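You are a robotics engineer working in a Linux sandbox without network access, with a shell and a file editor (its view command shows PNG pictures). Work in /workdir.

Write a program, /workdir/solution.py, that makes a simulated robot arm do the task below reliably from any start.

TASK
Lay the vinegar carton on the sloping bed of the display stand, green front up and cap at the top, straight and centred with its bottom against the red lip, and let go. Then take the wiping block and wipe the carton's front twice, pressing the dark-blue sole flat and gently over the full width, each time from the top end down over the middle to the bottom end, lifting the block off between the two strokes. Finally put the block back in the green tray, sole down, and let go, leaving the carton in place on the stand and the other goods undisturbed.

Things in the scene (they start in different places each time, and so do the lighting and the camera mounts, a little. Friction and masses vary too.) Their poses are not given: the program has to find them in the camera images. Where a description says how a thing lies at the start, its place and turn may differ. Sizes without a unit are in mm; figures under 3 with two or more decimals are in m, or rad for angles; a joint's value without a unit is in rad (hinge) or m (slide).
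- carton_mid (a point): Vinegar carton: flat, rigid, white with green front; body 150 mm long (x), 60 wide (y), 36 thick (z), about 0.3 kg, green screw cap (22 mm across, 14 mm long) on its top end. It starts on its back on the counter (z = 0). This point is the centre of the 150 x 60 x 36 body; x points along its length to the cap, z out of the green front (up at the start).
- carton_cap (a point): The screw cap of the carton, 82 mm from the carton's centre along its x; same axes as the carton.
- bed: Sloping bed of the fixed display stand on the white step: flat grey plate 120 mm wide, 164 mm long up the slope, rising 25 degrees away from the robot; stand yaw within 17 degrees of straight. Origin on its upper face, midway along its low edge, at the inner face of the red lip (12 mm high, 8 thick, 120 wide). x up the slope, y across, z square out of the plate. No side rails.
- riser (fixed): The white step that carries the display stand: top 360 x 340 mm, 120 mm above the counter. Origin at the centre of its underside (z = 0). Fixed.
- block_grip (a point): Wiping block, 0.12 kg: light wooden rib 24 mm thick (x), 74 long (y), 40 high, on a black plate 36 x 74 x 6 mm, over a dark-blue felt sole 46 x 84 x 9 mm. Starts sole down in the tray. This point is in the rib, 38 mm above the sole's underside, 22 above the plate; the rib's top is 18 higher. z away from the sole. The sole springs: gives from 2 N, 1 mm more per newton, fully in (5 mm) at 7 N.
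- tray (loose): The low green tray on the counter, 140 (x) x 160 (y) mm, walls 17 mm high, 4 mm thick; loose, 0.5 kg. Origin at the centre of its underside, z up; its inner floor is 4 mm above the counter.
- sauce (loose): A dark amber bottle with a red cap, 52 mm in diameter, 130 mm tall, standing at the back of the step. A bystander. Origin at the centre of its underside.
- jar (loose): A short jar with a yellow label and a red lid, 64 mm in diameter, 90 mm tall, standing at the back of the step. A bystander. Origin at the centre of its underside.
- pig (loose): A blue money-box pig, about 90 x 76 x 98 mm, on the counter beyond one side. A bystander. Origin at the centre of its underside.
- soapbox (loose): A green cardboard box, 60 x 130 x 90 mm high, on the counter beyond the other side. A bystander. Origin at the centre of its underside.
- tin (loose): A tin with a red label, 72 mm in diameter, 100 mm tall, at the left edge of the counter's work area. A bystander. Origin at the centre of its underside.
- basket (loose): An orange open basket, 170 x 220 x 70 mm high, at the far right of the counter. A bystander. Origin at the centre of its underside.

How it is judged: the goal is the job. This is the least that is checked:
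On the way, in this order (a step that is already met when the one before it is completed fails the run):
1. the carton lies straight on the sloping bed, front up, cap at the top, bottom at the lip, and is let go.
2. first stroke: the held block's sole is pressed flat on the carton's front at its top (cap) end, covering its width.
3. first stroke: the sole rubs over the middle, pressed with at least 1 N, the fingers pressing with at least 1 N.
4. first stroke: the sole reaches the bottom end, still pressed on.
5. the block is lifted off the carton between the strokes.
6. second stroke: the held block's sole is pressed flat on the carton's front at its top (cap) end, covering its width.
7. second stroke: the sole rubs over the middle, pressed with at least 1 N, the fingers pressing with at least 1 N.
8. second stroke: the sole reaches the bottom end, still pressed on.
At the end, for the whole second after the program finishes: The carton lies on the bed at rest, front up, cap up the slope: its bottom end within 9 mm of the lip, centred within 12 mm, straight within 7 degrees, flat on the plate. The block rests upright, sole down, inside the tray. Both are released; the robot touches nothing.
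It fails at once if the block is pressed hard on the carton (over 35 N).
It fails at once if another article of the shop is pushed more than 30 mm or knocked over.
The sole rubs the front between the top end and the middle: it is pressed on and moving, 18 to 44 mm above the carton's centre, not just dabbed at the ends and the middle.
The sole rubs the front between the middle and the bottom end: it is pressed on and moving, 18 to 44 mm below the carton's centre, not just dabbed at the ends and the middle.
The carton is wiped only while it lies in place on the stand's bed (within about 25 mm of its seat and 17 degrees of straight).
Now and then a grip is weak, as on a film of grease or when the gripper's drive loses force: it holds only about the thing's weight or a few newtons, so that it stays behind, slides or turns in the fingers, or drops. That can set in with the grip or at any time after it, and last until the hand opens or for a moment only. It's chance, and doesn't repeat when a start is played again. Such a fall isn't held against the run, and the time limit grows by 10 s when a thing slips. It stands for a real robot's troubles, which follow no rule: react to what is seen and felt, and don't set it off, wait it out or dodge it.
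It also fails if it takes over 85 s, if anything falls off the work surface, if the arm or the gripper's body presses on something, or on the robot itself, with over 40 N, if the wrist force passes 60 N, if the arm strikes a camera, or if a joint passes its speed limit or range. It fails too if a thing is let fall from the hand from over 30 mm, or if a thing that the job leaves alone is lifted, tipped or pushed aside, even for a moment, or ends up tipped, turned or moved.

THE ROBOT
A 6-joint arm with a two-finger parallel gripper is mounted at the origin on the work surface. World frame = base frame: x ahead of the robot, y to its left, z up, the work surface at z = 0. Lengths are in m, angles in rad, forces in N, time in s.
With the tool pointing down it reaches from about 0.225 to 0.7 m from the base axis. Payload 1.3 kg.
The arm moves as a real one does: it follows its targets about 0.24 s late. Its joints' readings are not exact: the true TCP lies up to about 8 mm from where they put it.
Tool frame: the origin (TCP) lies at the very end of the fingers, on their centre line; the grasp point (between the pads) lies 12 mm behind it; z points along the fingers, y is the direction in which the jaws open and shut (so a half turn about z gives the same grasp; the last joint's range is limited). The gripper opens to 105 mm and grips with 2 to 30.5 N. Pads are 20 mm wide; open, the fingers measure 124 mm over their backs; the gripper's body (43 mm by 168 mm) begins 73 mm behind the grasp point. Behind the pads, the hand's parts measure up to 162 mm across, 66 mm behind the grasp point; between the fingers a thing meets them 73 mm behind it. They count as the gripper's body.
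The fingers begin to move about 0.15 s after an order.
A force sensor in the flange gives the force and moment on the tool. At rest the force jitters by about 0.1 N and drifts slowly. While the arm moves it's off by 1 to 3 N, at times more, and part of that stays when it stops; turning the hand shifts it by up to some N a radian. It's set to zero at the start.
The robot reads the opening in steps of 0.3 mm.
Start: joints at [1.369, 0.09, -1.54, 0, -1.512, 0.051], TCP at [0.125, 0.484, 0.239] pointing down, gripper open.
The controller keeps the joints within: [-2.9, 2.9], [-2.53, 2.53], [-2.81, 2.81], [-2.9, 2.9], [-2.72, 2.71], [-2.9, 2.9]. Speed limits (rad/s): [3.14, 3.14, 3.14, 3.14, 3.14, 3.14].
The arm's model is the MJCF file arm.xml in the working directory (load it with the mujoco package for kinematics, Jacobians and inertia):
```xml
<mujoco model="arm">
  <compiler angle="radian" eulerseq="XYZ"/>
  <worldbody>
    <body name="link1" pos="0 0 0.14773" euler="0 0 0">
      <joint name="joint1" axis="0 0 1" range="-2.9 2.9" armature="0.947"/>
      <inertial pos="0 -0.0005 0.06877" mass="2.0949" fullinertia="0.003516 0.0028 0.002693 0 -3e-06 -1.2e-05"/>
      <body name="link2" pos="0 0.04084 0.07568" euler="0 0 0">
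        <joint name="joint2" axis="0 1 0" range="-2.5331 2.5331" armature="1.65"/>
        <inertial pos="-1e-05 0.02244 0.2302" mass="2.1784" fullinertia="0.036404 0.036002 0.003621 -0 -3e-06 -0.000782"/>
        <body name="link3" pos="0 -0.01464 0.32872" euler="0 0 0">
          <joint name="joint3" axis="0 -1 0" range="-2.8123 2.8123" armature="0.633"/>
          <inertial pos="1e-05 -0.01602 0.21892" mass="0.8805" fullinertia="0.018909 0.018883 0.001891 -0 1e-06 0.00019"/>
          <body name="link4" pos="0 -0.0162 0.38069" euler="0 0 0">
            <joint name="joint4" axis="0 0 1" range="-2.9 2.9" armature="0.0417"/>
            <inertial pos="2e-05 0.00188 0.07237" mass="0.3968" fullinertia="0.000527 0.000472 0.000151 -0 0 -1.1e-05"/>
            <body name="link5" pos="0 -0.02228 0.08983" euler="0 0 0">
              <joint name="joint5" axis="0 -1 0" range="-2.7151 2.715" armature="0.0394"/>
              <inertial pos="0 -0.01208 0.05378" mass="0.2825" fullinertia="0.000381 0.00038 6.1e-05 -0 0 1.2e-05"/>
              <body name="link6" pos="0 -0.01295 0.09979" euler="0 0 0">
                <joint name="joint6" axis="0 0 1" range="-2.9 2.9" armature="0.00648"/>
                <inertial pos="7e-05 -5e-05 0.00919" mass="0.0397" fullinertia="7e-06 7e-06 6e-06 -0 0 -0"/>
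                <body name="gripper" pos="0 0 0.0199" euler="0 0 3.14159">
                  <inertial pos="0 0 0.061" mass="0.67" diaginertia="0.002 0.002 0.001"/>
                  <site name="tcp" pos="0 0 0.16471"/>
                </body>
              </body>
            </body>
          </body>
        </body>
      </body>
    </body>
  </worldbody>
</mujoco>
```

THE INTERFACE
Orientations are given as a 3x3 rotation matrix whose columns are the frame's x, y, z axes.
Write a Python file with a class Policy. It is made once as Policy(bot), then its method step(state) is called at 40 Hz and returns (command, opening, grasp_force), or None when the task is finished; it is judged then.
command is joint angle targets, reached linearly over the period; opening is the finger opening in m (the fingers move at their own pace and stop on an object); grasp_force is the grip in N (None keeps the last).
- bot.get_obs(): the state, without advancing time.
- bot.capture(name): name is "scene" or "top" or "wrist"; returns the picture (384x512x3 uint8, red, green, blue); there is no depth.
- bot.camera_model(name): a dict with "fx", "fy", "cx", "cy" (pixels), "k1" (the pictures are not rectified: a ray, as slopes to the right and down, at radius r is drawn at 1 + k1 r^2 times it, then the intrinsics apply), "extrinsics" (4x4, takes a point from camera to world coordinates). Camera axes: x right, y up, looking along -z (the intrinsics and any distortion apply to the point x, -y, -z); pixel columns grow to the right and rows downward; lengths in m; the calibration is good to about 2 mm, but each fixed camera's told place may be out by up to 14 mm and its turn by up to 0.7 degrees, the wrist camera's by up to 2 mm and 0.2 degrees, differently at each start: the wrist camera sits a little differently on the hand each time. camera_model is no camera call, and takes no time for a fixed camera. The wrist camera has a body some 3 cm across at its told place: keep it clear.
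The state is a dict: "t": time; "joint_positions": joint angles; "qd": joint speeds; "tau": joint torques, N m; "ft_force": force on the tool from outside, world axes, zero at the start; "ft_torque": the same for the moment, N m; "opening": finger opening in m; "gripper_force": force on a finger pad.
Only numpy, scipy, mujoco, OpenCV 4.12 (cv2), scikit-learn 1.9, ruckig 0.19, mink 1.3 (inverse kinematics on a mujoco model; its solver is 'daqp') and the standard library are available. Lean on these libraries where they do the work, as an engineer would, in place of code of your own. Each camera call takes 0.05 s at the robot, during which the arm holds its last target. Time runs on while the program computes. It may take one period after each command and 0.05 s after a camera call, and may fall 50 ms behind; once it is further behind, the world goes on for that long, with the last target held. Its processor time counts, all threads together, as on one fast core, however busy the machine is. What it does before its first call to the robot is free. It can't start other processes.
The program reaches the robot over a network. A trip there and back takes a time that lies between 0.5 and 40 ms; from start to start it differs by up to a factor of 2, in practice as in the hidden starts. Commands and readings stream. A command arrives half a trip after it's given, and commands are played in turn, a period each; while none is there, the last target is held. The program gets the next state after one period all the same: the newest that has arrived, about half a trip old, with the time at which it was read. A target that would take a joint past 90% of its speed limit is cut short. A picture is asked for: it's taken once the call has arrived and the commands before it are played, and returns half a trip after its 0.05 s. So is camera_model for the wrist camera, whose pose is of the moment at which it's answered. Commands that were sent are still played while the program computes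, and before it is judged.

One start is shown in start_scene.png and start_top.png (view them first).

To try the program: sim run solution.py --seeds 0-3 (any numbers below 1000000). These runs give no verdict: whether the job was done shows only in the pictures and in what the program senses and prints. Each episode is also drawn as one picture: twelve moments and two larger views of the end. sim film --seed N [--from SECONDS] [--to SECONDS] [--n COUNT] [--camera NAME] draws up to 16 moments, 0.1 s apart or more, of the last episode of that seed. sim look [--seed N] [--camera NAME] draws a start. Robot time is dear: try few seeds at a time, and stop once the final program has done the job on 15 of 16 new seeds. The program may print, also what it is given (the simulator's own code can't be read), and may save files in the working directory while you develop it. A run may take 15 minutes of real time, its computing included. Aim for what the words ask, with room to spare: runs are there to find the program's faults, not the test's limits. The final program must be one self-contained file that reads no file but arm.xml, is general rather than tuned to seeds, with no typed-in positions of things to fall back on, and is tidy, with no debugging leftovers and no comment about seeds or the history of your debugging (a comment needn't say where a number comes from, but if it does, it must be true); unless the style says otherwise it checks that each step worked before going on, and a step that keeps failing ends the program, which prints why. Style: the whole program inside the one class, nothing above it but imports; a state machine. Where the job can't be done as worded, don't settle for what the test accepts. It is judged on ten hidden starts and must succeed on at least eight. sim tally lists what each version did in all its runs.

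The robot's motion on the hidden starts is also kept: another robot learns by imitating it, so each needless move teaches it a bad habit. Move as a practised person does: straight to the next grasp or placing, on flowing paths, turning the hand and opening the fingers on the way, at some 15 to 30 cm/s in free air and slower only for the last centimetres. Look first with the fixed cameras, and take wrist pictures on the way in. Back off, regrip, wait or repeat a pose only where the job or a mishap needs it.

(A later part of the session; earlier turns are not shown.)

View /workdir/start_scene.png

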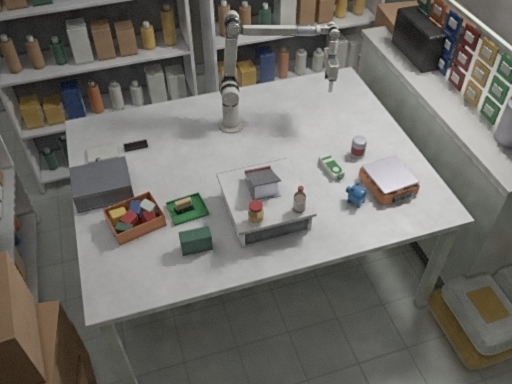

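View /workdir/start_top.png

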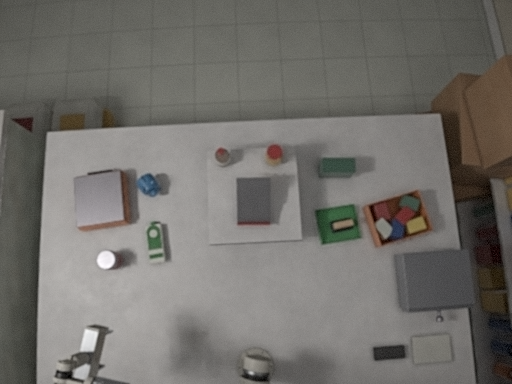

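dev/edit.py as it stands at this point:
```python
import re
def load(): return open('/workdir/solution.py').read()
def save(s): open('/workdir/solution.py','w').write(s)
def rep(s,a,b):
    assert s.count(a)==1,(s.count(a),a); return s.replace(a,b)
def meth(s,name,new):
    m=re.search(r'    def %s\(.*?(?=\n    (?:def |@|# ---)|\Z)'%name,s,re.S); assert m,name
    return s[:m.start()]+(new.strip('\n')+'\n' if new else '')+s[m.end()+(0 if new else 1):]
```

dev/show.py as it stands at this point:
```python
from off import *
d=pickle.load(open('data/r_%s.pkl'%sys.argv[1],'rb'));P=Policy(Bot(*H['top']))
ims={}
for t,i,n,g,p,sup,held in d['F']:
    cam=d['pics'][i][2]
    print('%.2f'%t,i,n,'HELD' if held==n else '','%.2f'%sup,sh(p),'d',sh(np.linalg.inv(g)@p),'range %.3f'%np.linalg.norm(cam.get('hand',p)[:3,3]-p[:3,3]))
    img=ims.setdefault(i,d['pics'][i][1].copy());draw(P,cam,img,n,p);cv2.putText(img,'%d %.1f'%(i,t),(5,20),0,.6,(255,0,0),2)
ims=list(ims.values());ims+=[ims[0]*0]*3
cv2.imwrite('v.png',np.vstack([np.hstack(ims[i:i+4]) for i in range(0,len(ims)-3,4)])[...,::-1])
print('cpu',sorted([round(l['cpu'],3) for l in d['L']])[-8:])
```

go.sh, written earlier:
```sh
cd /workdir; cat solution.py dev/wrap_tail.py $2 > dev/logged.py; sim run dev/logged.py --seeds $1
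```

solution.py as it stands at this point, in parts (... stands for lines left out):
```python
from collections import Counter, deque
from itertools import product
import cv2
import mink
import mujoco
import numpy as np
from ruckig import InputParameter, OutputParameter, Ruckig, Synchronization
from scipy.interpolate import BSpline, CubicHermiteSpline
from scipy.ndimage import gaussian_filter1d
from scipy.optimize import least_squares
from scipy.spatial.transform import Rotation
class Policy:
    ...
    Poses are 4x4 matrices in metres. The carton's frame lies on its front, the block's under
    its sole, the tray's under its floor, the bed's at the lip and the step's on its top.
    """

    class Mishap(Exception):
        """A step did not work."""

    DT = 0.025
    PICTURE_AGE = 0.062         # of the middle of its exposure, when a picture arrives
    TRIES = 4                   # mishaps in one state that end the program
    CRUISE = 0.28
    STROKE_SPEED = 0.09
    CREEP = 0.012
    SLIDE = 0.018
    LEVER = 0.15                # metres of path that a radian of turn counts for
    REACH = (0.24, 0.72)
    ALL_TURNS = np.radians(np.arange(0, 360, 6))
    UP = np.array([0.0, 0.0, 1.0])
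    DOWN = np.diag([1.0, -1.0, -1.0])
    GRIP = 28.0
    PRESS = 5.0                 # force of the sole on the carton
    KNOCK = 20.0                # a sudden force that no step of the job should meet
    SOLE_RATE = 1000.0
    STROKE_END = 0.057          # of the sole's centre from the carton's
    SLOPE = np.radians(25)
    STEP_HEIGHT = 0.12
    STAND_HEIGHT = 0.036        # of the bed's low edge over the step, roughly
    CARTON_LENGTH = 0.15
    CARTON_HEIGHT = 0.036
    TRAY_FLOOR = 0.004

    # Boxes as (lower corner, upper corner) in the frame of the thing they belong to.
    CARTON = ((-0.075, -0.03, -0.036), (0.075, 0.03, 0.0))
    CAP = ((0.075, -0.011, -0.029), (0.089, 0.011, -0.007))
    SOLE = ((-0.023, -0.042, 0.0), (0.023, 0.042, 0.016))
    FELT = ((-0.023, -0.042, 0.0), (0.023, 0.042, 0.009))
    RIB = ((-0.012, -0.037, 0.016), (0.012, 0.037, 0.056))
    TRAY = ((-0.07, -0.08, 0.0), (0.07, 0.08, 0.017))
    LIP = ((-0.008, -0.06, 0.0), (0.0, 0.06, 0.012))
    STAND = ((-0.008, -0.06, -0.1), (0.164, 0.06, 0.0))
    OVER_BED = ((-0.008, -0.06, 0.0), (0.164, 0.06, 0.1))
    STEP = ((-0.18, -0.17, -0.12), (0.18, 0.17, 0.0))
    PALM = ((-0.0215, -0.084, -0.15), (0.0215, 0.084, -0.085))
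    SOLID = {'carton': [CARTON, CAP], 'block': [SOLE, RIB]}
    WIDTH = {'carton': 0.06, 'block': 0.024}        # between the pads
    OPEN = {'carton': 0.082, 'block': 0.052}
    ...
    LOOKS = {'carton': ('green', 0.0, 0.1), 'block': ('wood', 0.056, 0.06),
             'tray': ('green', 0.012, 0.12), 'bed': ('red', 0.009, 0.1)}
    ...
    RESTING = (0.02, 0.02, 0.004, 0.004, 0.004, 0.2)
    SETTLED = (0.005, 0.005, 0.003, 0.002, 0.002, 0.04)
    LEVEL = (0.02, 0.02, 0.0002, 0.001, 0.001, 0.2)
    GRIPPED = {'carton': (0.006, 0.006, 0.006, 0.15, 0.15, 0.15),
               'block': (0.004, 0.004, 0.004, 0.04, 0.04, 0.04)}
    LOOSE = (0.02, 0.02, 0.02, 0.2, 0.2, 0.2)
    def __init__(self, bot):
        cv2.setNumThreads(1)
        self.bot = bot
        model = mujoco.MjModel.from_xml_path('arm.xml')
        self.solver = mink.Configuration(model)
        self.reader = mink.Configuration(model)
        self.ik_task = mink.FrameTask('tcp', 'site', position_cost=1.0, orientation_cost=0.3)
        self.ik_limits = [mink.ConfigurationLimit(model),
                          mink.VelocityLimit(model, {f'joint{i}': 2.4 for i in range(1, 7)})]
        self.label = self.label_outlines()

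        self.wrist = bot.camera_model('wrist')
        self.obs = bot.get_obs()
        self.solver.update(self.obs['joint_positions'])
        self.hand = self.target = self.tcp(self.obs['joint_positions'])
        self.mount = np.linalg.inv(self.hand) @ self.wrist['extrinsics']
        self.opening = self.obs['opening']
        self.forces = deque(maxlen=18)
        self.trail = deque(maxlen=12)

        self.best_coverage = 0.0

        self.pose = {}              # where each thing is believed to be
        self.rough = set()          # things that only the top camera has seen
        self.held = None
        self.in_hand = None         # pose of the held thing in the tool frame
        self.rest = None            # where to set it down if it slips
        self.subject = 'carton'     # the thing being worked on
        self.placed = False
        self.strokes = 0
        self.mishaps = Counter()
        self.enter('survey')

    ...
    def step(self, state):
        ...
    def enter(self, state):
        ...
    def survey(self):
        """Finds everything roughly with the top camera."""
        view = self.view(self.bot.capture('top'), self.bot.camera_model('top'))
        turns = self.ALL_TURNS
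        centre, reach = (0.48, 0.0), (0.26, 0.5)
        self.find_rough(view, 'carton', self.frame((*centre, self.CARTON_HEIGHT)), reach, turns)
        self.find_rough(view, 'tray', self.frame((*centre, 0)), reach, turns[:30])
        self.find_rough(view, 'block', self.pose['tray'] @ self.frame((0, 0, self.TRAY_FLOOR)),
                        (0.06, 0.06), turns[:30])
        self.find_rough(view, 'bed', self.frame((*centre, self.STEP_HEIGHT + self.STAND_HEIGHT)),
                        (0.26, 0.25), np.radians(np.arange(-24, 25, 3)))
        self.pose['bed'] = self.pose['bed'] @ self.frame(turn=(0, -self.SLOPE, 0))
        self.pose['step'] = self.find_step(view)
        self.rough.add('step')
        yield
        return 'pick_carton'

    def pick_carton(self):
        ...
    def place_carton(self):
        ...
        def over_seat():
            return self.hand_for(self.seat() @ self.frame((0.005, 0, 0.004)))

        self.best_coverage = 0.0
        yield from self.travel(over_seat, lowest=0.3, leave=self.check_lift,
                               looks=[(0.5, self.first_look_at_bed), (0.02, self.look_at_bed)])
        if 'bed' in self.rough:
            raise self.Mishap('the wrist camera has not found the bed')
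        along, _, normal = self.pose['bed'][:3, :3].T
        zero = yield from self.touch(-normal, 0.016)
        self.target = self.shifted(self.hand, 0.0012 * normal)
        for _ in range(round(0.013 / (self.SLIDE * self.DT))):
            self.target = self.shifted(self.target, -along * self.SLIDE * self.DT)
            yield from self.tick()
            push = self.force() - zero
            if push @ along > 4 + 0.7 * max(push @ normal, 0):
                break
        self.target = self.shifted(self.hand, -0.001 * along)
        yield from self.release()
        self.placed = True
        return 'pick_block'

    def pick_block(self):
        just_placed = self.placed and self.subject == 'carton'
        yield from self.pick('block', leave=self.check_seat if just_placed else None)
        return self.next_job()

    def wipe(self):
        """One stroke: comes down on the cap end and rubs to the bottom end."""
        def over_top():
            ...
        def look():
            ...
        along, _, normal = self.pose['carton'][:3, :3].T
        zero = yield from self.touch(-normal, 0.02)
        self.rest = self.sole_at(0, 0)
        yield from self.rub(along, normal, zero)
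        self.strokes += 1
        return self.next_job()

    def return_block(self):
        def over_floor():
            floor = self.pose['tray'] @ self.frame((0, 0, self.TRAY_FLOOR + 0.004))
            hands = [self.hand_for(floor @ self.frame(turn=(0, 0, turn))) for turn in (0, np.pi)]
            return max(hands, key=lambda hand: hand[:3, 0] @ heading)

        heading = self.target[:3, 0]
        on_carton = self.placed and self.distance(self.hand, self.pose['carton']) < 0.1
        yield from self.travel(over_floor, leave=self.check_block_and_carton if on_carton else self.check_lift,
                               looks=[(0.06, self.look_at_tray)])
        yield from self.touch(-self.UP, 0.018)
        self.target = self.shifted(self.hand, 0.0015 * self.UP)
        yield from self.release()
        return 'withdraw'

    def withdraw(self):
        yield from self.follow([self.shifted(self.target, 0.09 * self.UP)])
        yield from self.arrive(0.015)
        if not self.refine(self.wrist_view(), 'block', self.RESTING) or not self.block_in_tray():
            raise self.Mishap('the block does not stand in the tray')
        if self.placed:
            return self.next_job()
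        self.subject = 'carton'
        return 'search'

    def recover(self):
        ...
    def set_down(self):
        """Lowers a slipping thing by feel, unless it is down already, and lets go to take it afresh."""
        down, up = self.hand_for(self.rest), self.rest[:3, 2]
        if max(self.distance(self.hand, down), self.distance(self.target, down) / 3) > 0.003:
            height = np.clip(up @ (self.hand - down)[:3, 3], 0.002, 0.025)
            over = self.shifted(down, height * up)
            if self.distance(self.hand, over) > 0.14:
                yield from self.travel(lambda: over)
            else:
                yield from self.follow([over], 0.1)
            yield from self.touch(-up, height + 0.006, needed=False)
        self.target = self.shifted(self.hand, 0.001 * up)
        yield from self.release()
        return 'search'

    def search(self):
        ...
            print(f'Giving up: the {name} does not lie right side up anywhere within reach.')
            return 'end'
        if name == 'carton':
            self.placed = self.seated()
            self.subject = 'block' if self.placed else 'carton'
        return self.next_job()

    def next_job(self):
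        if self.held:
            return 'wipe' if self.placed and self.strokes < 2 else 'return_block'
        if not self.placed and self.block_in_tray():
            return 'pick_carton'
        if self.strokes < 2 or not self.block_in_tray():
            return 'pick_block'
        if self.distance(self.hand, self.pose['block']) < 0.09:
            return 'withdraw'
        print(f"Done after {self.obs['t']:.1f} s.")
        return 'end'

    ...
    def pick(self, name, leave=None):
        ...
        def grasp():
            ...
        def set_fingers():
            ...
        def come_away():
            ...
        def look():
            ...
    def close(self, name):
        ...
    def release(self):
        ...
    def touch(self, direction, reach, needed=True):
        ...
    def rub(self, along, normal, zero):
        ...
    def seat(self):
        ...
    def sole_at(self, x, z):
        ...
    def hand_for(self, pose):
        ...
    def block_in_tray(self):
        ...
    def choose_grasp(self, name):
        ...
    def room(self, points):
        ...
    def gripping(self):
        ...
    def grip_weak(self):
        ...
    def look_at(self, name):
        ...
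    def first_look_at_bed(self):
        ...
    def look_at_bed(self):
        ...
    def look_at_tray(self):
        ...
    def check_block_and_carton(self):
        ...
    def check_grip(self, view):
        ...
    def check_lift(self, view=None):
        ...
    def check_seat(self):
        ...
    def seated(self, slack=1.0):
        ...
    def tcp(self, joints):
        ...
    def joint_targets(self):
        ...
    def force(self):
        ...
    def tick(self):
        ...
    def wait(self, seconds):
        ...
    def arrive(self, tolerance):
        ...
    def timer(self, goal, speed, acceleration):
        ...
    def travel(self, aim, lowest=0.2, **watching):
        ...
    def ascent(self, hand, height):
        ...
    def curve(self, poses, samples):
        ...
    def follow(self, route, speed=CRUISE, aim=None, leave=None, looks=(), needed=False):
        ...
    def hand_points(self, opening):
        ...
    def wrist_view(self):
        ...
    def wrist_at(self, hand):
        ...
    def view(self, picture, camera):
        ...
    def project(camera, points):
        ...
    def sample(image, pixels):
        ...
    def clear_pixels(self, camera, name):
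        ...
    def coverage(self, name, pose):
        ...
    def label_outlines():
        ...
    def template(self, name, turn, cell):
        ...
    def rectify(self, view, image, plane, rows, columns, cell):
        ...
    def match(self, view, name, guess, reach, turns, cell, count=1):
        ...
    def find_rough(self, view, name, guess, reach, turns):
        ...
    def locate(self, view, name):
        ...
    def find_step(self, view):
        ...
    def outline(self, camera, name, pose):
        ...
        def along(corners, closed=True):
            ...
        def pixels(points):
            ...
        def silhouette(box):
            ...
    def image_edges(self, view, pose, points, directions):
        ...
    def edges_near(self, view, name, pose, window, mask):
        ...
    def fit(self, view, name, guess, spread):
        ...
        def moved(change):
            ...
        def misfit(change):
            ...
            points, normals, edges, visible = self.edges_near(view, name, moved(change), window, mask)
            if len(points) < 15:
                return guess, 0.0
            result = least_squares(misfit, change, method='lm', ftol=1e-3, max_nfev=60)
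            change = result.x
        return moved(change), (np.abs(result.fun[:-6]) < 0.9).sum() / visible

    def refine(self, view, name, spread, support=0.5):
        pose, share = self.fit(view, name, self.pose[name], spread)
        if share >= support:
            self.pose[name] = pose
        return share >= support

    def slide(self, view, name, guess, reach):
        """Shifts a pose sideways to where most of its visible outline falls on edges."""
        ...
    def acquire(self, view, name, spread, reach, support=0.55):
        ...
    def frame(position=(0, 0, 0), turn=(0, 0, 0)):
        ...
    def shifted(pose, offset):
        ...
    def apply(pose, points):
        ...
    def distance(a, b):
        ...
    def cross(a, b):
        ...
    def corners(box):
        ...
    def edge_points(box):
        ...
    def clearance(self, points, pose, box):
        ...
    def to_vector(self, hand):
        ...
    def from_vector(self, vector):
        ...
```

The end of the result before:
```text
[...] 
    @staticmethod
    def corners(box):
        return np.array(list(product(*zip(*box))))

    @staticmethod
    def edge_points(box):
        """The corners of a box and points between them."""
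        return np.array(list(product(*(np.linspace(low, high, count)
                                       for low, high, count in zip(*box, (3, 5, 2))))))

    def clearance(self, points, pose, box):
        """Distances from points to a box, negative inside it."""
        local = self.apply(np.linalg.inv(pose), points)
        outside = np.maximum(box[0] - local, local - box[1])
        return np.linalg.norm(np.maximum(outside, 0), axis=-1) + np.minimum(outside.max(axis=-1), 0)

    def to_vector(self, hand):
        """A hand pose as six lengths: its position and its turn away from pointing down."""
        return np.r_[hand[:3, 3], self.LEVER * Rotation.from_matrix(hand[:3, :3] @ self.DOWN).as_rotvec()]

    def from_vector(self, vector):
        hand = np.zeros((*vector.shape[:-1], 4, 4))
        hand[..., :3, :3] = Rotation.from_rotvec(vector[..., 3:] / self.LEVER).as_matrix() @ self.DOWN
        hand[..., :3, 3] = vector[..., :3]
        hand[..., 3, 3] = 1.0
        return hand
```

```bash
cd /workdir; sed -n 343,735p solution.py
```

```text
        self.in_hand = np.linalg.inv(self.hand) @ self.pose[name]
        self.in_hand[1, 3] = 0.0        # the fingers have centred it

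    def release(self):
        name, self.held = self.held, None
        self.opening = self.OPEN[name]
        for _ in range(round(1.5 / self.DT)):
            self.pose[name] = self.hand @ self.in_hand
            yield
            if self.obs['opening'] > self.WIDTH[name] + 0.008:
                return
        raise self.Mishap('the fingers do not open')

    def touch(self, direction, reach, needed=True):
        """Creeps until something pushes back. Returns the force read before that."""
        steps = round(reach / (self.CREEP * self.DT))
        for i in range(steps + round(0.4 / self.DT)):
            zero = np.median(list(self.forces)[:12], axis=0)
            if (zero - self.force()) @ direction > 2.2:
                return zero
            if i < steps:
                self.target = self.shifted(self.target, direction * self.CREEP * self.DT)
            yield from self.tick()
        if needed:
            raise self.Mishap(f'the {self.held} met nothing where it was to be set down')
        return zero

    def rub(self, along, normal, zero):
        """Presses the sole on and draws it down the carton, keeping the force steady."""
        pressed = min((self.force() - zero) @ normal, self.PRESS)
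        surface = (self.hand @ self.in_hand - self.pose['carton'])[:3, 3] @ normal
        if surface < -0.009:
            raise self.Mishap('the block was pushed up between the fingers')
        self.pose['carton'] = self.shifted(self.pose['carton'], (surface + 0.0005) * normal)
        sink = normal @ (self.target - self.hand)[:3, 3] + (self.PRESS - pressed) / self.SOLE_RATE
        start = self.target = self.shifted(self.target, -sink * normal)
        yield from self.wait(0.15)
        timer, now, out = self.timer([2 * self.STROKE_END], [self.STROKE_SPEED], [0.3])
        depth, light = 0.0, 0
        for _ in range(round(4.0 / self.DT)):
            timer.update(now, out)
            out.pass_to_input(now)
            self.pose['block'] = self.hand @ self.in_hand
            pressed = (self.force() - zero) @ normal
            depth += np.clip(self.PRESS - pressed, -6, 4) / self.SOLE_RATE * 1.2 * self.DT
            light = light + 1 if pressed < 1.5 else 0
            if depth > 0.004 or light > 8:
                raise self.Mishap('the block gives way in the fingers')
            if pressed > 3 * self.PRESS:
                self.target = self.shifted(self.hand, 0.004 * normal)
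                raise self.Mishap(f'the sole presses with {pressed:.0f} N')
            if along @ (start - self.hand)[:3, 3] > 2 * self.STROKE_END - 0.005:
                return
            self.target = self.shifted(start, -along * out.new_position[0] - normal * depth)
            yield from self.tick()
        raise self.Mishap('the sole does not reach the bottom end')

    # ---------------------------------------------------------------- where things go

    def seat(self):
        return self.pose['bed'] @ self.frame((self.CARTON_LENGTH / 2, 0, self.CARTON_HEIGHT))

    def sole_at(self, x, z):
        """The held block's pose over the carton's front."""
        flipped = (self.target @ self.in_hand)[:3, 0] @ self.pose['carton'][:3, 0] < 0
        return self.pose['carton'] @ self.frame((x, 0, z), (0, 0, np.pi * flipped))

    def hand_for(self, pose):
        return pose @ np.linalg.inv(self.in_hand)

    def block_in_tray(self):
        sole = self.apply(np.linalg.inv(self.pose['tray']) @ self.pose['block'], self.corners(self.SOLE))
        return bool((np.abs(sole[:, :2]) < self.TRAY[1][:2]).all() and sole[:, 2].min() < 0.014)

    def choose_grasp(self, name):
        """The hand's pose and opening: square on if there is room, else offset, leaning or higher up.

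        The carton is taken by its upper part, which keeps the palm above the goods on the counter.
        """
        pose = self.pose[name]
        if name == 'carton':
            spin, tip, rises, shifts = 0.0, -0.013, (0,), (0, 0.007, 0.014)
        else:
            spin = np.copysign(np.pi / 2, self.cross(pose[:2, 0], pose[:2, 3]))
            tip, rises, shifts = 0.028, (0, 0.012), (0, 0.008)
        options = sorted((shift + 0.2 * lean + 2 * rise, shift, lean, rise, side)
                         for shift, lean, rise, side in product(shifts, np.radians([0, 4, 8, 12]), rises, (1, -1)))
        grasps = []
        for _, shift, lean, rise, side in options:
            hand = (pose @ self.frame((0, side * shift, tip + rise - 0.02 * lean), (-side * lean, 0, 0))
                    @ self.frame(turn=(0, 0, spin)) @ self.frame(turn=(np.pi, 0, 0)))
            opening = self.OPEN[name] + (1.5 * shift if name == 'carton' else 0)
            grasps.append((self.room(self.apply(hand, self.hand_points(opening))), hand, opening))
            if grasps[-1][0] > 0.011:
                break
        room, hand, opening = max(grasps, key=lambda grasp: grasp[0])
        if room < 0.002:
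            raise self.Mishap(f'there is no room for the hand around the {name}')
        return hand, opening

    def room(self, points):
        """The least distance of a set of points from the step, the stand and the placed carton."""
        obstacles = [('step', self.STEP), ('bed', self.STAND), ('bed', self.LIP)]
        if self.placed:
            obstacles.append(('carton', self.CARTON))
        return np.min([self.clearance(points, self.pose[name], box).min(axis=-1) for name, box in obstacles], axis=0)

    # ---------------------------------------------------------------- checks

    def gripping(self):
        return self.held is not None and self.obs['opening'] > self.WIDTH[self.held] - 0.006

    def grip_weak(self):
        return self.obs['gripper_force'] < 0.5 * self.GRIP

    def look_at(self, name):
        if self.coverage(name, self.pose[name]) < 0.7:
            return None
        view = self.wrist_view()
        spread = self.RESTING if self.pose[name][2, 2] > 0.999 else self.LOOSE
        found = self.acquire(view, name, spread, 0.044 if name in self.rough else 0)
        if found and name == 'block' and self.block_in_tray():
            self.pose['tray'][2, 3] = self.pose['block'][2, 3] - self.TRAY_FLOOR
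            if 'tray' in self.rough:
                self.acquire(view, 'tray', self.LEVEL, 0.016)
        return found

    def first_look_at_bed(self):
        """Looks at the moment when the carried carton hides the least of the bed."""
        coverage = self.coverage('bed', self.pose['bed'])
        self.best_coverage = max(self.best_coverage, coverage)
        past_best = self.best_coverage > max(0.4, coverage + 0.03)
        return self.look_at_bed() if coverage > 0.8 or past_best else None

    def look_at_bed(self):
        view = self.wrist_view()
        self.check_grip(view)
        if 'bed' in self.rough:
            return self.acquire(view, 'bed', self.RESTING, 0.018)
        self.refine(view, 'bed', self.SETTLED)
        return True

    def look_at_tray(self):
        view = self.wrist_view()
        self.check_grip(view)
        self.acquire(view, 'tray', self.LEVEL, 0.02)
        return True

    def check_block_and_carton(self):
        """With the block in hand: sees that it is still firm and that the carton is still in place."""
        view = self.wrist_view()
        self.check_lift(view)
        self.refine(view, 'bed', self.SETTLED)
        self.placed = self.refine(view, 'carton', self.SETTLED) and self.seated(1.5)
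        if not self.placed:
            self.rest = None
            raise self.Mishap('the carton has left its seat')

    def check_grip(self, view):
        """Measures the held thing in the fingers. Returns how far it has slid along or out of them."""
        name, hand, before = self.held, view['hand'], self.in_hand
        corners = self.corners(self.SOLID[name][0])
        pivot = self.frame((0, 0, -0.012))
        best, shift = 0.65, np.inf
        for drop, turn in ((0, 0), (0.008, 0), (0.016, 0), (-0.008, 0), (0, 0.2), (0, -0.2), (0, 0.4), (0, -0.4)):
            slip = pivot @ self.frame((0, 0, drop), (0, turn, 0)) @ np.linalg.inv(pivot)
            pose, support = self.fit(view, name, hand @ slip @ before, self.GRIPPED[name])
            if support > best:
                best, self.in_hand = support, np.linalg.inv(hand) @ pose
                moves = self.apply(self.in_hand, corners) - self.apply(before, corners)
                shift = max(np.abs(moves[:, 0]).max(), moves[:, 2].max())
            if best > 0.9 or (best > 0.8 and shift < 0.003):
                break
        return shift

    def check_lift(self, view=None):
        if self.check_grip(view or self.wrist_view()) > 0.007:
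            raise self.Mishap(f'the {self.held} slips in the fingers')

    def check_seat(self):
        view = self.wrist_view()
        found = self.refine(view, 'carton', self.LOOSE)
        self.refine(view, 'bed', self.SETTLED)
        self.placed = found and self.seated()
        if not self.placed:
            raise self.Mishap('the carton does not lie in its seat')

    def seated(self, slack=1.0):
        error = np.linalg.inv(self.seat()) @ self.pose['carton']
        turn = np.degrees(Rotation.from_matrix(error[:3, :3]).as_rotvec())
        return bool((np.abs(error[:3, 3]) < slack * np.array([0.005, 0.007, 0.009])).all()
                    and np.abs(turn).max() < slack * 3.5)

    # ---------------------------------------------------------------- motion

    def tcp(self, joints):
        self.reader.update(np.asarray(joints))
        return self.reader.get_transform_frame_to_world('tcp', 'site').as_matrix()

    def joint_targets(self):
        self.ik_task.set_target(mink.SE3.from_matrix(self.target))
        speeds = mink.solve_ik(self.solver, [self.ik_task], self.DT, 'daqp', damping=1e-5, limits=self.ik_limits)
        self.solver.integrate_inplace(speeds, self.DT)
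        return self.solver.q

    def force(self):
        return np.mean(list(self.forces)[-3:], axis=0)

    def tick(self):
        """One control period, watching for knocks and for a failing grip."""
        yield
        if np.linalg.norm(self.force() - self.forces[0]) > self.KNOCK:
            self.target = self.trail[0]
            self.forces.extend([self.force()] * self.forces.maxlen)
            raise self.Mishap('the hand has run into something')
        if self.held and not self.gripping():
            raise self.Mishap(f'the {self.held} slipped out of the fingers')
        near_rest = self.rest is not None and self.distance(self.hand, self.rest) < 0.15
        if self.held and near_rest and self.grip_weak() and self.state != 'set_down':
            raise self.Mishap(f'the grip on the {self.held} has gone weak')

    def wait(self, seconds):
        for _ in range(round(seconds / self.DT)):
            yield from self.tick()

    def arrive(self, tolerance):
        """Lets the lagging arm catch up with its target."""
        for _ in range(round(1.5 / self.DT)):
            if self.distance(self.hand, self.target) < tolerance:
                return
            yield from self.tick()
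        raise self.Mishap('the arm did not arrive')

    def timer(self, goal, speed, acceleration):
        """A jerk-limited motion from rest at zero, each coordinate at its own pace."""
        size = len(goal)
        now = InputParameter(size)
        now.synchronization = Synchronization.No
        now.target_position = goal
        now.max_velocity = speed
        now.max_acceleration = acceleration
        now.max_jerk = [8.0] * size
        return Ruckig(size, self.DT), now, OutputParameter(size)

    def travel(self, aim, lowest=0.2, **watching):
        """Goes up, across and down to aim() in one curve, as low as the step and the stand allow."""
        start, goal = self.target, aim()
        points = self.hand_points(max(self.opening, self.obs['opening']))
        if self.held:
            points = np.vstack([points, self.apply(self.in_hand, self.edge_points(self.SOLID[self.held][0]))])
        for height in np.arange(lowest, 0.39, 0.02):
            route = [*self.ascent(start, height), *self.ascent(goal, height)[::-1], goal]
            arc, path = self.curve([start, *route], 40)
            gaps = self.room(self.apply(self.from_vector(path), points))
            near_ends = np.minimum(gaps[0] + 0.15 * np.maximum(arc - 0.1, 0),
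                                   gaps[-1] + 0.15 * np.maximum(arc[-1] - arc - 0.1, 0))
            if (gaps > np.minimum(0.03, near_ends - 0.004)).all():
                break
        yield from self.follow(route, self.CRUISE, aim, **watching)

    def ascent(self, hand, height):
        """Control poses that lead straight out from a pose: upward, or square to the bed."""
        on_bed = self.clearance(hand[:3, 3], self.pose['bed'], self.OVER_BED) < 0
        up = self.pose['bed'][:3, 2] if on_bed else self.UP
        rise = max((height - hand[2, 3]) / up[2], 0.08 * on_bed)
        return [self.shifted(hand, up * rise * part) for part in (0.3, 1.0)] if rise > 0.02 else []

    def curve(self, poses, samples):
        """A spline that rounds the corners between poses: arc lengths and pose vectors."""
        degree = min(2, len(poses) - 1)
        knots = np.r_[[0] * degree, np.linspace(0, 1, len(poses) - degree + 1), [1] * degree]
        path = BSpline(knots, [self.to_vector(pose) for pose in poses], degree)(np.linspace(0, 1, samples))
        return np.r_[0, np.cumsum(np.linalg.norm(np.diff(path, axis=0), axis=1))], path

    def follow(self, route, speed=CRUISE, aim=None, leave=None, looks=(), needed=False):
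        """Moves along a route while taking wrist pictures, bending its end to the newest aim().

        leave() is called once the hand has come away from the start. Each of looks is a distance
        from the end and a function, called from there on until it gives True (None: not yet in
        view). If a look is needed, the hand stays short of the end until one has worked.
        """
        arc, path = self.curve([self.target, *route], 300)
        length, looks = arc[-1], list(looks)
        timer, now, out = self.timer([length] + [0.0] * 6, [speed] + [0.1] * 6, [0.7] + [0.5] * 6)
        now.min_acceleration = [-0.45] + [-0.5] * 6
        start, shift, next_look, held_up = self.hand, np.zeros(6), 0.0, 0.0
        while True:
            done = now.current_position[0]
            if self.obs['t'] >= next_look:
                found = None
                if leave and self.distance(self.hand, start) > 0.025:
                    leave()
                    found, leave = True, None
                elif looks and not leave and length - done < looks[0][0]:
                    found = looks[0][1]()
                    if found:
                        looks, needed = looks[1:], False
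                if found is not None:
                    next_look = self.obs['t'] + 0.25
                    shift = self.to_vector(aim()) - path[-1]
            stop = max(length - 0.06, 0.0) if needed else length
            now.target_position = [stop, *shift]
            timer.update(now, out)
            out.pass_to_input(now)
            done, *bend = out.new_position
            self.target = self.from_vector(np.array([np.interp(done, arc, axis) for axis in path.T]) + bend)
            yield from self.tick()
            if needed:
                held_up += self.DT * (stop - done < 1e-4)
                if held_up > 1.0:
                    raise self.Mishap('the wrist camera does not find what the hand is going to')
            elif (length - done < 2e-4 and np.abs(shift - bend).max() < 2e-4):
                return

    def hand_points(self, opening):
        """Points along the edges of the palm and the fingers, in the tool frame."""
        half = opening / 2
        boxes = (self.PALM, ((-0.01, -half - 0.01, -0.078), (0.01, half + 0.01, 0.0)),
                 ((-0.0215, -half - 0.029, -0.085), (0.0215, half + 0.029, -0.078)))
        return np.vstack([self.edge_points(box) for box in boxes])

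    # ---------------------------------------------------------------- cameras

    def wrist_view(self):
        """A wrist picture with the hand's pose at the moment it was taken."""
        before = self.obs
        picture = self.bot.capture('wrist')
        after = self.obs = self.bot.get_obs()
        joints = CubicHermiteSpline(*([obs[key] for obs in (before, after)]
                                      for key in ('t', 'joint_positions', 'qd')))
        hand = self.tcp(joints(after['t'] - self.PICTURE_AGE))
        return self.view(picture, self.wrist_at(hand))

    def wrist_at(self, hand):
        return dict(self.wrist, extrinsics=hand @ self.mount, hand=hand)

    def view(self, picture, camera):
        """A camera model together with its picture, split into colour channels."""
        sample = picture[::6, ::6].reshape(-1, 3).astype(np.float32)
        grey = sample[np.ptp(sample, axis=1) < 0.25 * sample.max(axis=1)]
        red, green, blue = (plane.astype(np.float32) / level
                            for plane, level in zip(cv2.split(picture), np.median(grey, axis=0)))
        light = (red + green + blue) / 3
        scale = 1 / (light + 0.15)
        return dict(camera, grey=light, white=red, warm=red - 0.5 * blue,
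                    green=np.maximum(green - np.maximum(red, blue), 0) * scale,
                    red=np.maximum(red - np.maximum(green, blue), 0) * scale,
                    wood=np.maximum(np.minimum(red - green, green - blue), 0) * scale * 2)

    @staticmethod
    def project(camera, points):
        local = (points - camera['extrinsics'][:3, 3]) @ camera['extrinsics'][:3, :3]
        slopes = local[..., :2] * (1, -1) / np.maximum(-local[..., 2:], 1e-3)
        slopes = slopes * (1 + camera['k1'] * np.minimum((slopes ** 2).sum(-1, keepdims=True), 2))
        return slopes * (camera['fx'], camera['fy']) + (camera['cx'], camera['cy'])

    @staticmethod
    def sample(image, pixels):
        return cv2.remap(image, pixels.astype(np.float32), None, cv2.INTER_LINEAR)

    def clear_pixels(self, camera, name):
        """Mask of the picture's parts in which neither the hand nor a thing hides the named one."""
        mask = np.zeros((384, 512), np.uint8)
        mask[4:-4, 4:-4] = 1
        if 'hand' not in camera:
            return mask
        hand, half = camera['hand'], self.obs['opening'] / 2
        mask[346:] = 0
        solids = []
        for side in (1, -1):
            finger = [(x, side * (half + y), z) for x in (-0.01, 0.01)
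                      for y, z in ((0, 0), (0.005, 0), (0, -0.04), (0.006, -0.07), (0.013, -0.07))]
            slide = self.corners(((-0.02, side * (half + 0.008), -0.085), (0.016, side * 0.1, -0.078)))
            solids += [self.apply(hand, np.array(finger)), self.apply(hand, slide)]
        if self.held and self.held != name:
            solids += [self.apply(hand @ self.in_hand, self.corners(box)) for box in self.SOLID[self.held]]
        if name == 'bed' and self.held != 'carton':
            solids += [self.apply(self.pose['carton'], self.corners(box)) for box in self.SOLID['carton']]
        for solid in solids:
            hull = cv2.convexHull(np.round(self.project(camera, solid)).astype(np.int32))
            cv2.fillConvexPoly(mask, hull, 0)
            cv2.polylines(mask, [hull], True, 0, 5)
        return mask

    def coverage(self, name, pose):
        """The share of a thing's outline that the wrist camera could see now."""
        camera = self.wrist_at(self.hand)
        points = np.vstack([edge[1] for edge in self.outline(camera, name, pose)])
        pixels = self.project(camera, self.apply(pose, points))
        return self.sample(self.clear_pixels(camera, name), pixels[None]).mean()

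    # ---------------------------------------------------------------- finding things roughly
```

```bash
cd /workdir; cat > dev/e9.py <<'E'
from edit import *
s=load()
s=rep(s,"""        mask[4:-4, 4:-4] = 1
        if 'hand' not in camera:
            return mask
        hand, half = camera['hand'], self.obs['opening'] / 2
        mask[346:] = 0
""","""        mask[4:346, 4:-4] = 1       # the palm fills the rows below
        hand, half = camera['hand'], self.obs['opening'] / 2
""")
s=rep(s,"""    @staticmethod
    def cross(a, b):
        return a[0] * b[1] - a[1] * b[0]

""","")
s=rep(s,"self.cross(pose[:2, 0], pose[:2, 3]))","np.cross(pose[:3, 0], pose[:3, 3])[2])     # camera outward")
s=rep(s,"if max(self.distance(self.hand, down), self.distance(self.target, down) / 3) > 0.003:","if self.distance(self.hand, down) > 0.003 or self.distance(self.target, down) > 0.01:")
s=rep(s,"""            if support > best:
                best, self.in_hand""","""            support -= 0.05 * bool(drop or turn)        # in doubt, it has not moved
            if support > best:
                best, self.in_hand""")
s=rep(s,"""        self.trail = deque(maxlen=12)

        self.best_coverage = 0.0

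""","""        self.trail = deque(maxlen=12)       # the hand's latest poses, to back off along

""")
s=rep(s,"        self.placed = False\n        self.strokes = 0\n","        self.best_coverage = 0.0    # of the bed, during the present carry\n        self.placed = False         # the carton lies in its seat\n        self.strokes = 0\n")
a=s.index("    DT = 0.025");b=s.index("    # Boxes as")
s=s[:a]+'''    DT = 0.025
    PICTURE_AGE = 0.062         # of the middle of its exposure, when a picture arrives
    TRIES = 4                   # mishaps in one state that end the program
    CRUISE = 0.28               # speeds: in free air, wiping, toward the lip, toward a contact
    STROKE_SPEED = 0.09
    SLIDE = 0.018
    CREEP = 0.012
    LEVER = 0.15                # metres of path that a radian of turn counts for
    REACH = (0.24, 0.72)        # from the base axis
    GRIP = 28.0
    PRESS = 5.0                 # force of the sole on the carton
    KNOCK = 20.0                # a sudden force that no step of the job should meet
    SOLE_RATE = 1000.0          # of its spring, N/m
    STROKE_END = 0.057          # of the sole's centre from the carton's
    SLOPE = np.radians(25)
    STEP_HEIGHT = 0.12
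    STAND_HEIGHT = 0.036        # of the bed's low edge over the step, roughly
    CARTON_LENGTH = 0.15
    CARTON_HEIGHT = 0.036
    TRAY_FLOOR = 0.004
    ALL_TURNS = np.radians(np.arange(0, 360, 6))
    UP = np.array([0.0, 0.0, 1.0])
    DOWN = np.diag([1.0, -1.0, -1.0])

'''+s[b:]
s=rep(s,"""        turns = self.ALL_TURNS
        centre, reach = (0.48, 0.0), (0.26, 0.5)
""","""        turns, half_turns = self.ALL_TURNS, self.ALL_TURNS[:30]
        centre, reach = (np.mean(self.REACH), 0.0), (0.26, 0.5)     # the work area ahead of the arm
""")
s=rep(s,"reach, turns[:30])","reach, half_turns)")
s=rep(s,"(0.06, 0.06), turns[:30])","(0.06, 0.06), half_turns)")
s=rep(s,"            if push @ along > 4 + 0.7 * max(push @ normal, 0):","            if push @ along > 4 + 0.7 * max(push @ normal, 0):      # more than the bed's friction")
s=rep(s,"    def return_block(self):\n",'    def return_block(self):\n        """Stands the block in the middle of the tray and lets go."""\n')
s=rep(s,"    def withdraw(self):\n",'    def withdraw(self):\n        """Lifts the hand clear and sees that the block stands in the tray."""\n')
s=rep(s,"    def next_job(self):\n",'    def next_job(self):\n        """The state that deals with what is left to do."""\n')
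s=rep(s,"    def pick_block(self):\n",'    def pick_block(self):\n        """Takes the block; a carton that has just been let go is checked on the way up."""\n')
s=rep(s,"    def look_at(self, name):\n",'    def look_at(self, name):\n        """Measures a thing that is to be picked, once it is in view; with the block also its tray."""\n')
s=rep(s,"    def seated(self, slack=1.0):\n",'    def seated(self, slack=1.0):\n        """Whether the carton lies at the lip, centred, straight and flat."""\n')
s=rep(s,"    def refine(self, view, name, spread, support=0.5):\n",'    def refine(self, view, name, spread, support=0.5):\n        """Updates a believed pose from a picture, if the fit is good enough."""\n')
s=rep(s,"def release(self):\n",'def release(self):\n        """Opens the fingers until they are clear of the held thing."""\n')
save(s)
E
python dev/e9.py; awk 'length>120' solution.py; sed -i "s/^PLANS=.*/PLANS={'554+296':('place_carton',0,2.45),'499-323':('wipe',0,0.9)}/" dev/fault.py; bash dev/go.sh 105-106 dev/fault.py | grep -v drawn;  python dev/show.py 554+296 | cut -c1-110 | sed -n 3,32p
```

```text
seed 105: ran (34.54 s, 0.41 s of it while the program computed)
  peaks (forces smoothed over 0.04 s; joint_speed as a share of its limit): {'wrist_N': 24.98, 'joint_speed': 0.4}
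  printed:
    inject ('place_carton', 0, 2.45) 6.3 [524.5, 20.2, 292.0, 10.7, -18.9, -179.2]
    7.1 s, place_carton: the carton slipped out of the fingers
    7.5 s, recover: the hand has run into something
    Done after 33.2 s.
    log 554+296 [(0.0, 'survey'), (0.2, 'pick_carton'), (3.8, 'place_carton'), (7.1, 'recover'), (7.5, 'recover'), (8.1, 'search'), (9.3, 'pick_carton'), (12.3, 'place_carton'), (16.6, 'pick_block'), (20.1, 'wipe'), (25.1, 'wipe'), (28.8, 'return_block'), (32.3, 'withdraw'), (33.2, 'end')]
seed 106: ran (33.81 s, 0.48 s of it while the program computed)
  peaks (forces smoothed over 0.04 s; joint_speed as a share of its limit): {'wrist_N': 7.71, 'joint_speed': 0.27}
  printed:
    inject ('wipe', 0, 0.9) 14.8 [505.3, 306.1, 124.3, 76.2, 0.3, -179.8]
    15.5 s, wipe: the block slipped out of the fingers
    Done after 32.5 s.
    log 499-323 [(0.0, 'survey'), (0.2, 'pick_carton'), (5.3, 'place_carton'), (10.4, 'pick_block'), (13.9, 'wipe'), (15.5, 'recover'), (16.1, 'search'), (16.2, 'pick_block'), (18.6, 'wipe'), (24.0, 'wipe'), (27.9, 'return_block'), (31.5, 'withdraw'), (32.5, 'end')]
2 run
4.47 3 carton HELD 1.00 [532.7 271.7  65.    2.1  -0.8  -0.5] d [ 1.2 -0.9 -1.   0.1 -1.6 -0.1] range 0.011
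5.91 4 carton HELD 1.00 [524.  104.  308.8   7.5 -13.    0.5] d [ 0.   0.  -0.1 -0.   0.2 -0.1] range 0.011
5.91 4 bed  0.93 [502.3 -40.1 154.7  12.9 -25.1  -0.1] d [-0.2 -2.7 -1.4  0.8 -0.1  0.3] range 0.205
6.62 5 carton HELD 0.41 [539.4 -18.4 276.8  12.3 -21.3   0.4] d [ 4.   3.5 -4.1 -0.3  3.4  0.3] range 0.009
6.62 5 carton HELD 0.56 [534.6 -20.3 268.4  14.6 -33.2  -2.6] d [-3.9  2.7 -1.6  1.7 -8.6 -1.7] range 0.004
6.62 5 carton HELD 0.55 [534.6 -20.4 267.9  14.6 -33.1  -2.6] d [-3.9  2.6  5.9  1.7 -8.5 -1.7] range 0.004
6.62 5 carton HELD 0.22 [535.4 -22.9 288.1  14.  -20.9  -2. ] d [ 4.1  0.   0.3  1.4  3.7 -1.3] range 0.020
6.62 5 carton HELD 0.53 [534.8 -20.1 269.4  14.6 -33.4  -2.6] d [-5.4  2.8 -8.   1.7  2.8 -1.3] range 0.004
6.62 5 carton HELD 0.34 [532.3 -21.  271.7  12.9 -23.9   6.4] d [ -3.6   2.5  -6.3   0.2 -10.6   6.5] range 0.
6.62 5 carton HELD 0.54 [534.  -20.4 268.   14.9 -34.1  -3. ] d [-8.6  2.7 -7.3  2.  13.5 -1.1] range 0.004
6.62 5 carton HELD 0.30 [531.5 -20.3 273.1  12.6 -20.   -0.4] d [ -2.7   3.4  -5.3  -0.1 -18.3  -0.4] range 0.
6.62 5 bed  1.00 [503.4 -41.2 154.9  13.1 -25.1  -0.1] d [ 0.9 -1.3 -0.2  0.2 -0.   0.1] range 0.120
8.13 6 carton  0.00 [551.4 254.8  36.3   2.   -0.    0. ] d [-0. -0.  0. -0.  0.  0.] range 0.342
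9.34 7 carton  0.81 [337.1 -56.1  27.3 -11.3  -7.8   0.9] d [-10.   -2.2  -8.7   0.7  -7.8   0.9] range 0.371
9.34 7 carton  0.48 [ 510.6 -277.1   33.2  -93.5   -9.    -1.9] d [ 3.1 -0.7 -2.8 -3.5 -9.  -1.9] range 0.389
9.34 7 carton  0.37 [423.2 -59.  151.6 -13.    2.9   9. ] d [ 1.3 -1.3 -4.5 -1.   2.9  9. ] range 0.220
10.57 8 carton  0.92 [350.6 -57.2  27.7 -11.3   1.7   1.8] d [13.4  1.5 -1.4 -0.2  9.4  0.9] range 0.232
11.18 9 carton  1.00 [352.9 -57.7  34.1 -11.    1.6   1.8] d [ 2.2  0.2  6.5  0.3 -0.  -0. ] range 0.098
12.91 10 carton HELD 1.00 [348.1 -57.7  61.1 -10.8   0.7   2.1] d [ 0.4 -0.9 -2.3  0.2 -1.8  0.3] range 0.010
13.92 11 carton HELD 1.00 [393.9 -54.5 292.6  -4.8   8.7   1.6] d [ 0.4 -0.  -1.1 -0.1 14.  -0.6] range 0.009
13.92 11 bed  0.90 [503.7 -40.6 155.8  12.8 -25.1  -0.1] d [ 0.8  0.5  0.6 -0.2 -0.  -0.1] range 0.169
14.62 12 carton HELD 1.00 [527.9 -33.  272.8  11.9 -18.8   1.1] d [ 0.1 -0.  -0.   0.   0.6 -0.1] range 0.009
14.62 12 bed  0.98 [502.4 -40.8 157.   13.2 -25.1  -0.1] d [-0.7  0.1  1.7  0.3 -0.   0.1] range 0.112
17.26 13 carton  1.00 [554.8 -27.6 218.5  12.9 -25.1   0. ] d [ 1.6 -0.  -2.4 -0.2  0.3 -0.1] range 0.023
17.26 13 bed  0.96 [502.7 -40.5 156.9  13.1 -25.1  -0.1] d [ 0.2  0.2 -0.3 -0.1 -0.  -0. ] range 0.091
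18.42 14 block  0.95 [ 552.8 -286.1    4.5 -179.5    0.     0. ] d [ 0.5 -1.4  1.7  0.5  0.   0. ] range 0.239
18.42 14 tray  0.93 [ 553.1 -288.1    3.4  173.9    0.     0. ] d [-0.6 -0.9  2.9 -0.1  0.   0. ] range 0.241
18.99 15 block  0.98 [ 552.7 -285.3    7.4 -179.2    0.     0. ] d [ 0.1 -0.8  2.9  0.2  0.   0. ] range 0.148
20.75 16 block HELD 0.98 [ 549.5 -283.7   37.6 -179.5   -0.2    0.6] d [ 0.6 -0.2 -1.4 -0.3  0.4  0.9] range 0
22.12 17 block HELD 0.87 [ 570.4  -81.   283.6 -171.    19.2   -0.6] d [-0.4  0.   0.3 -1.3 -0.4  0.1] range 0
```

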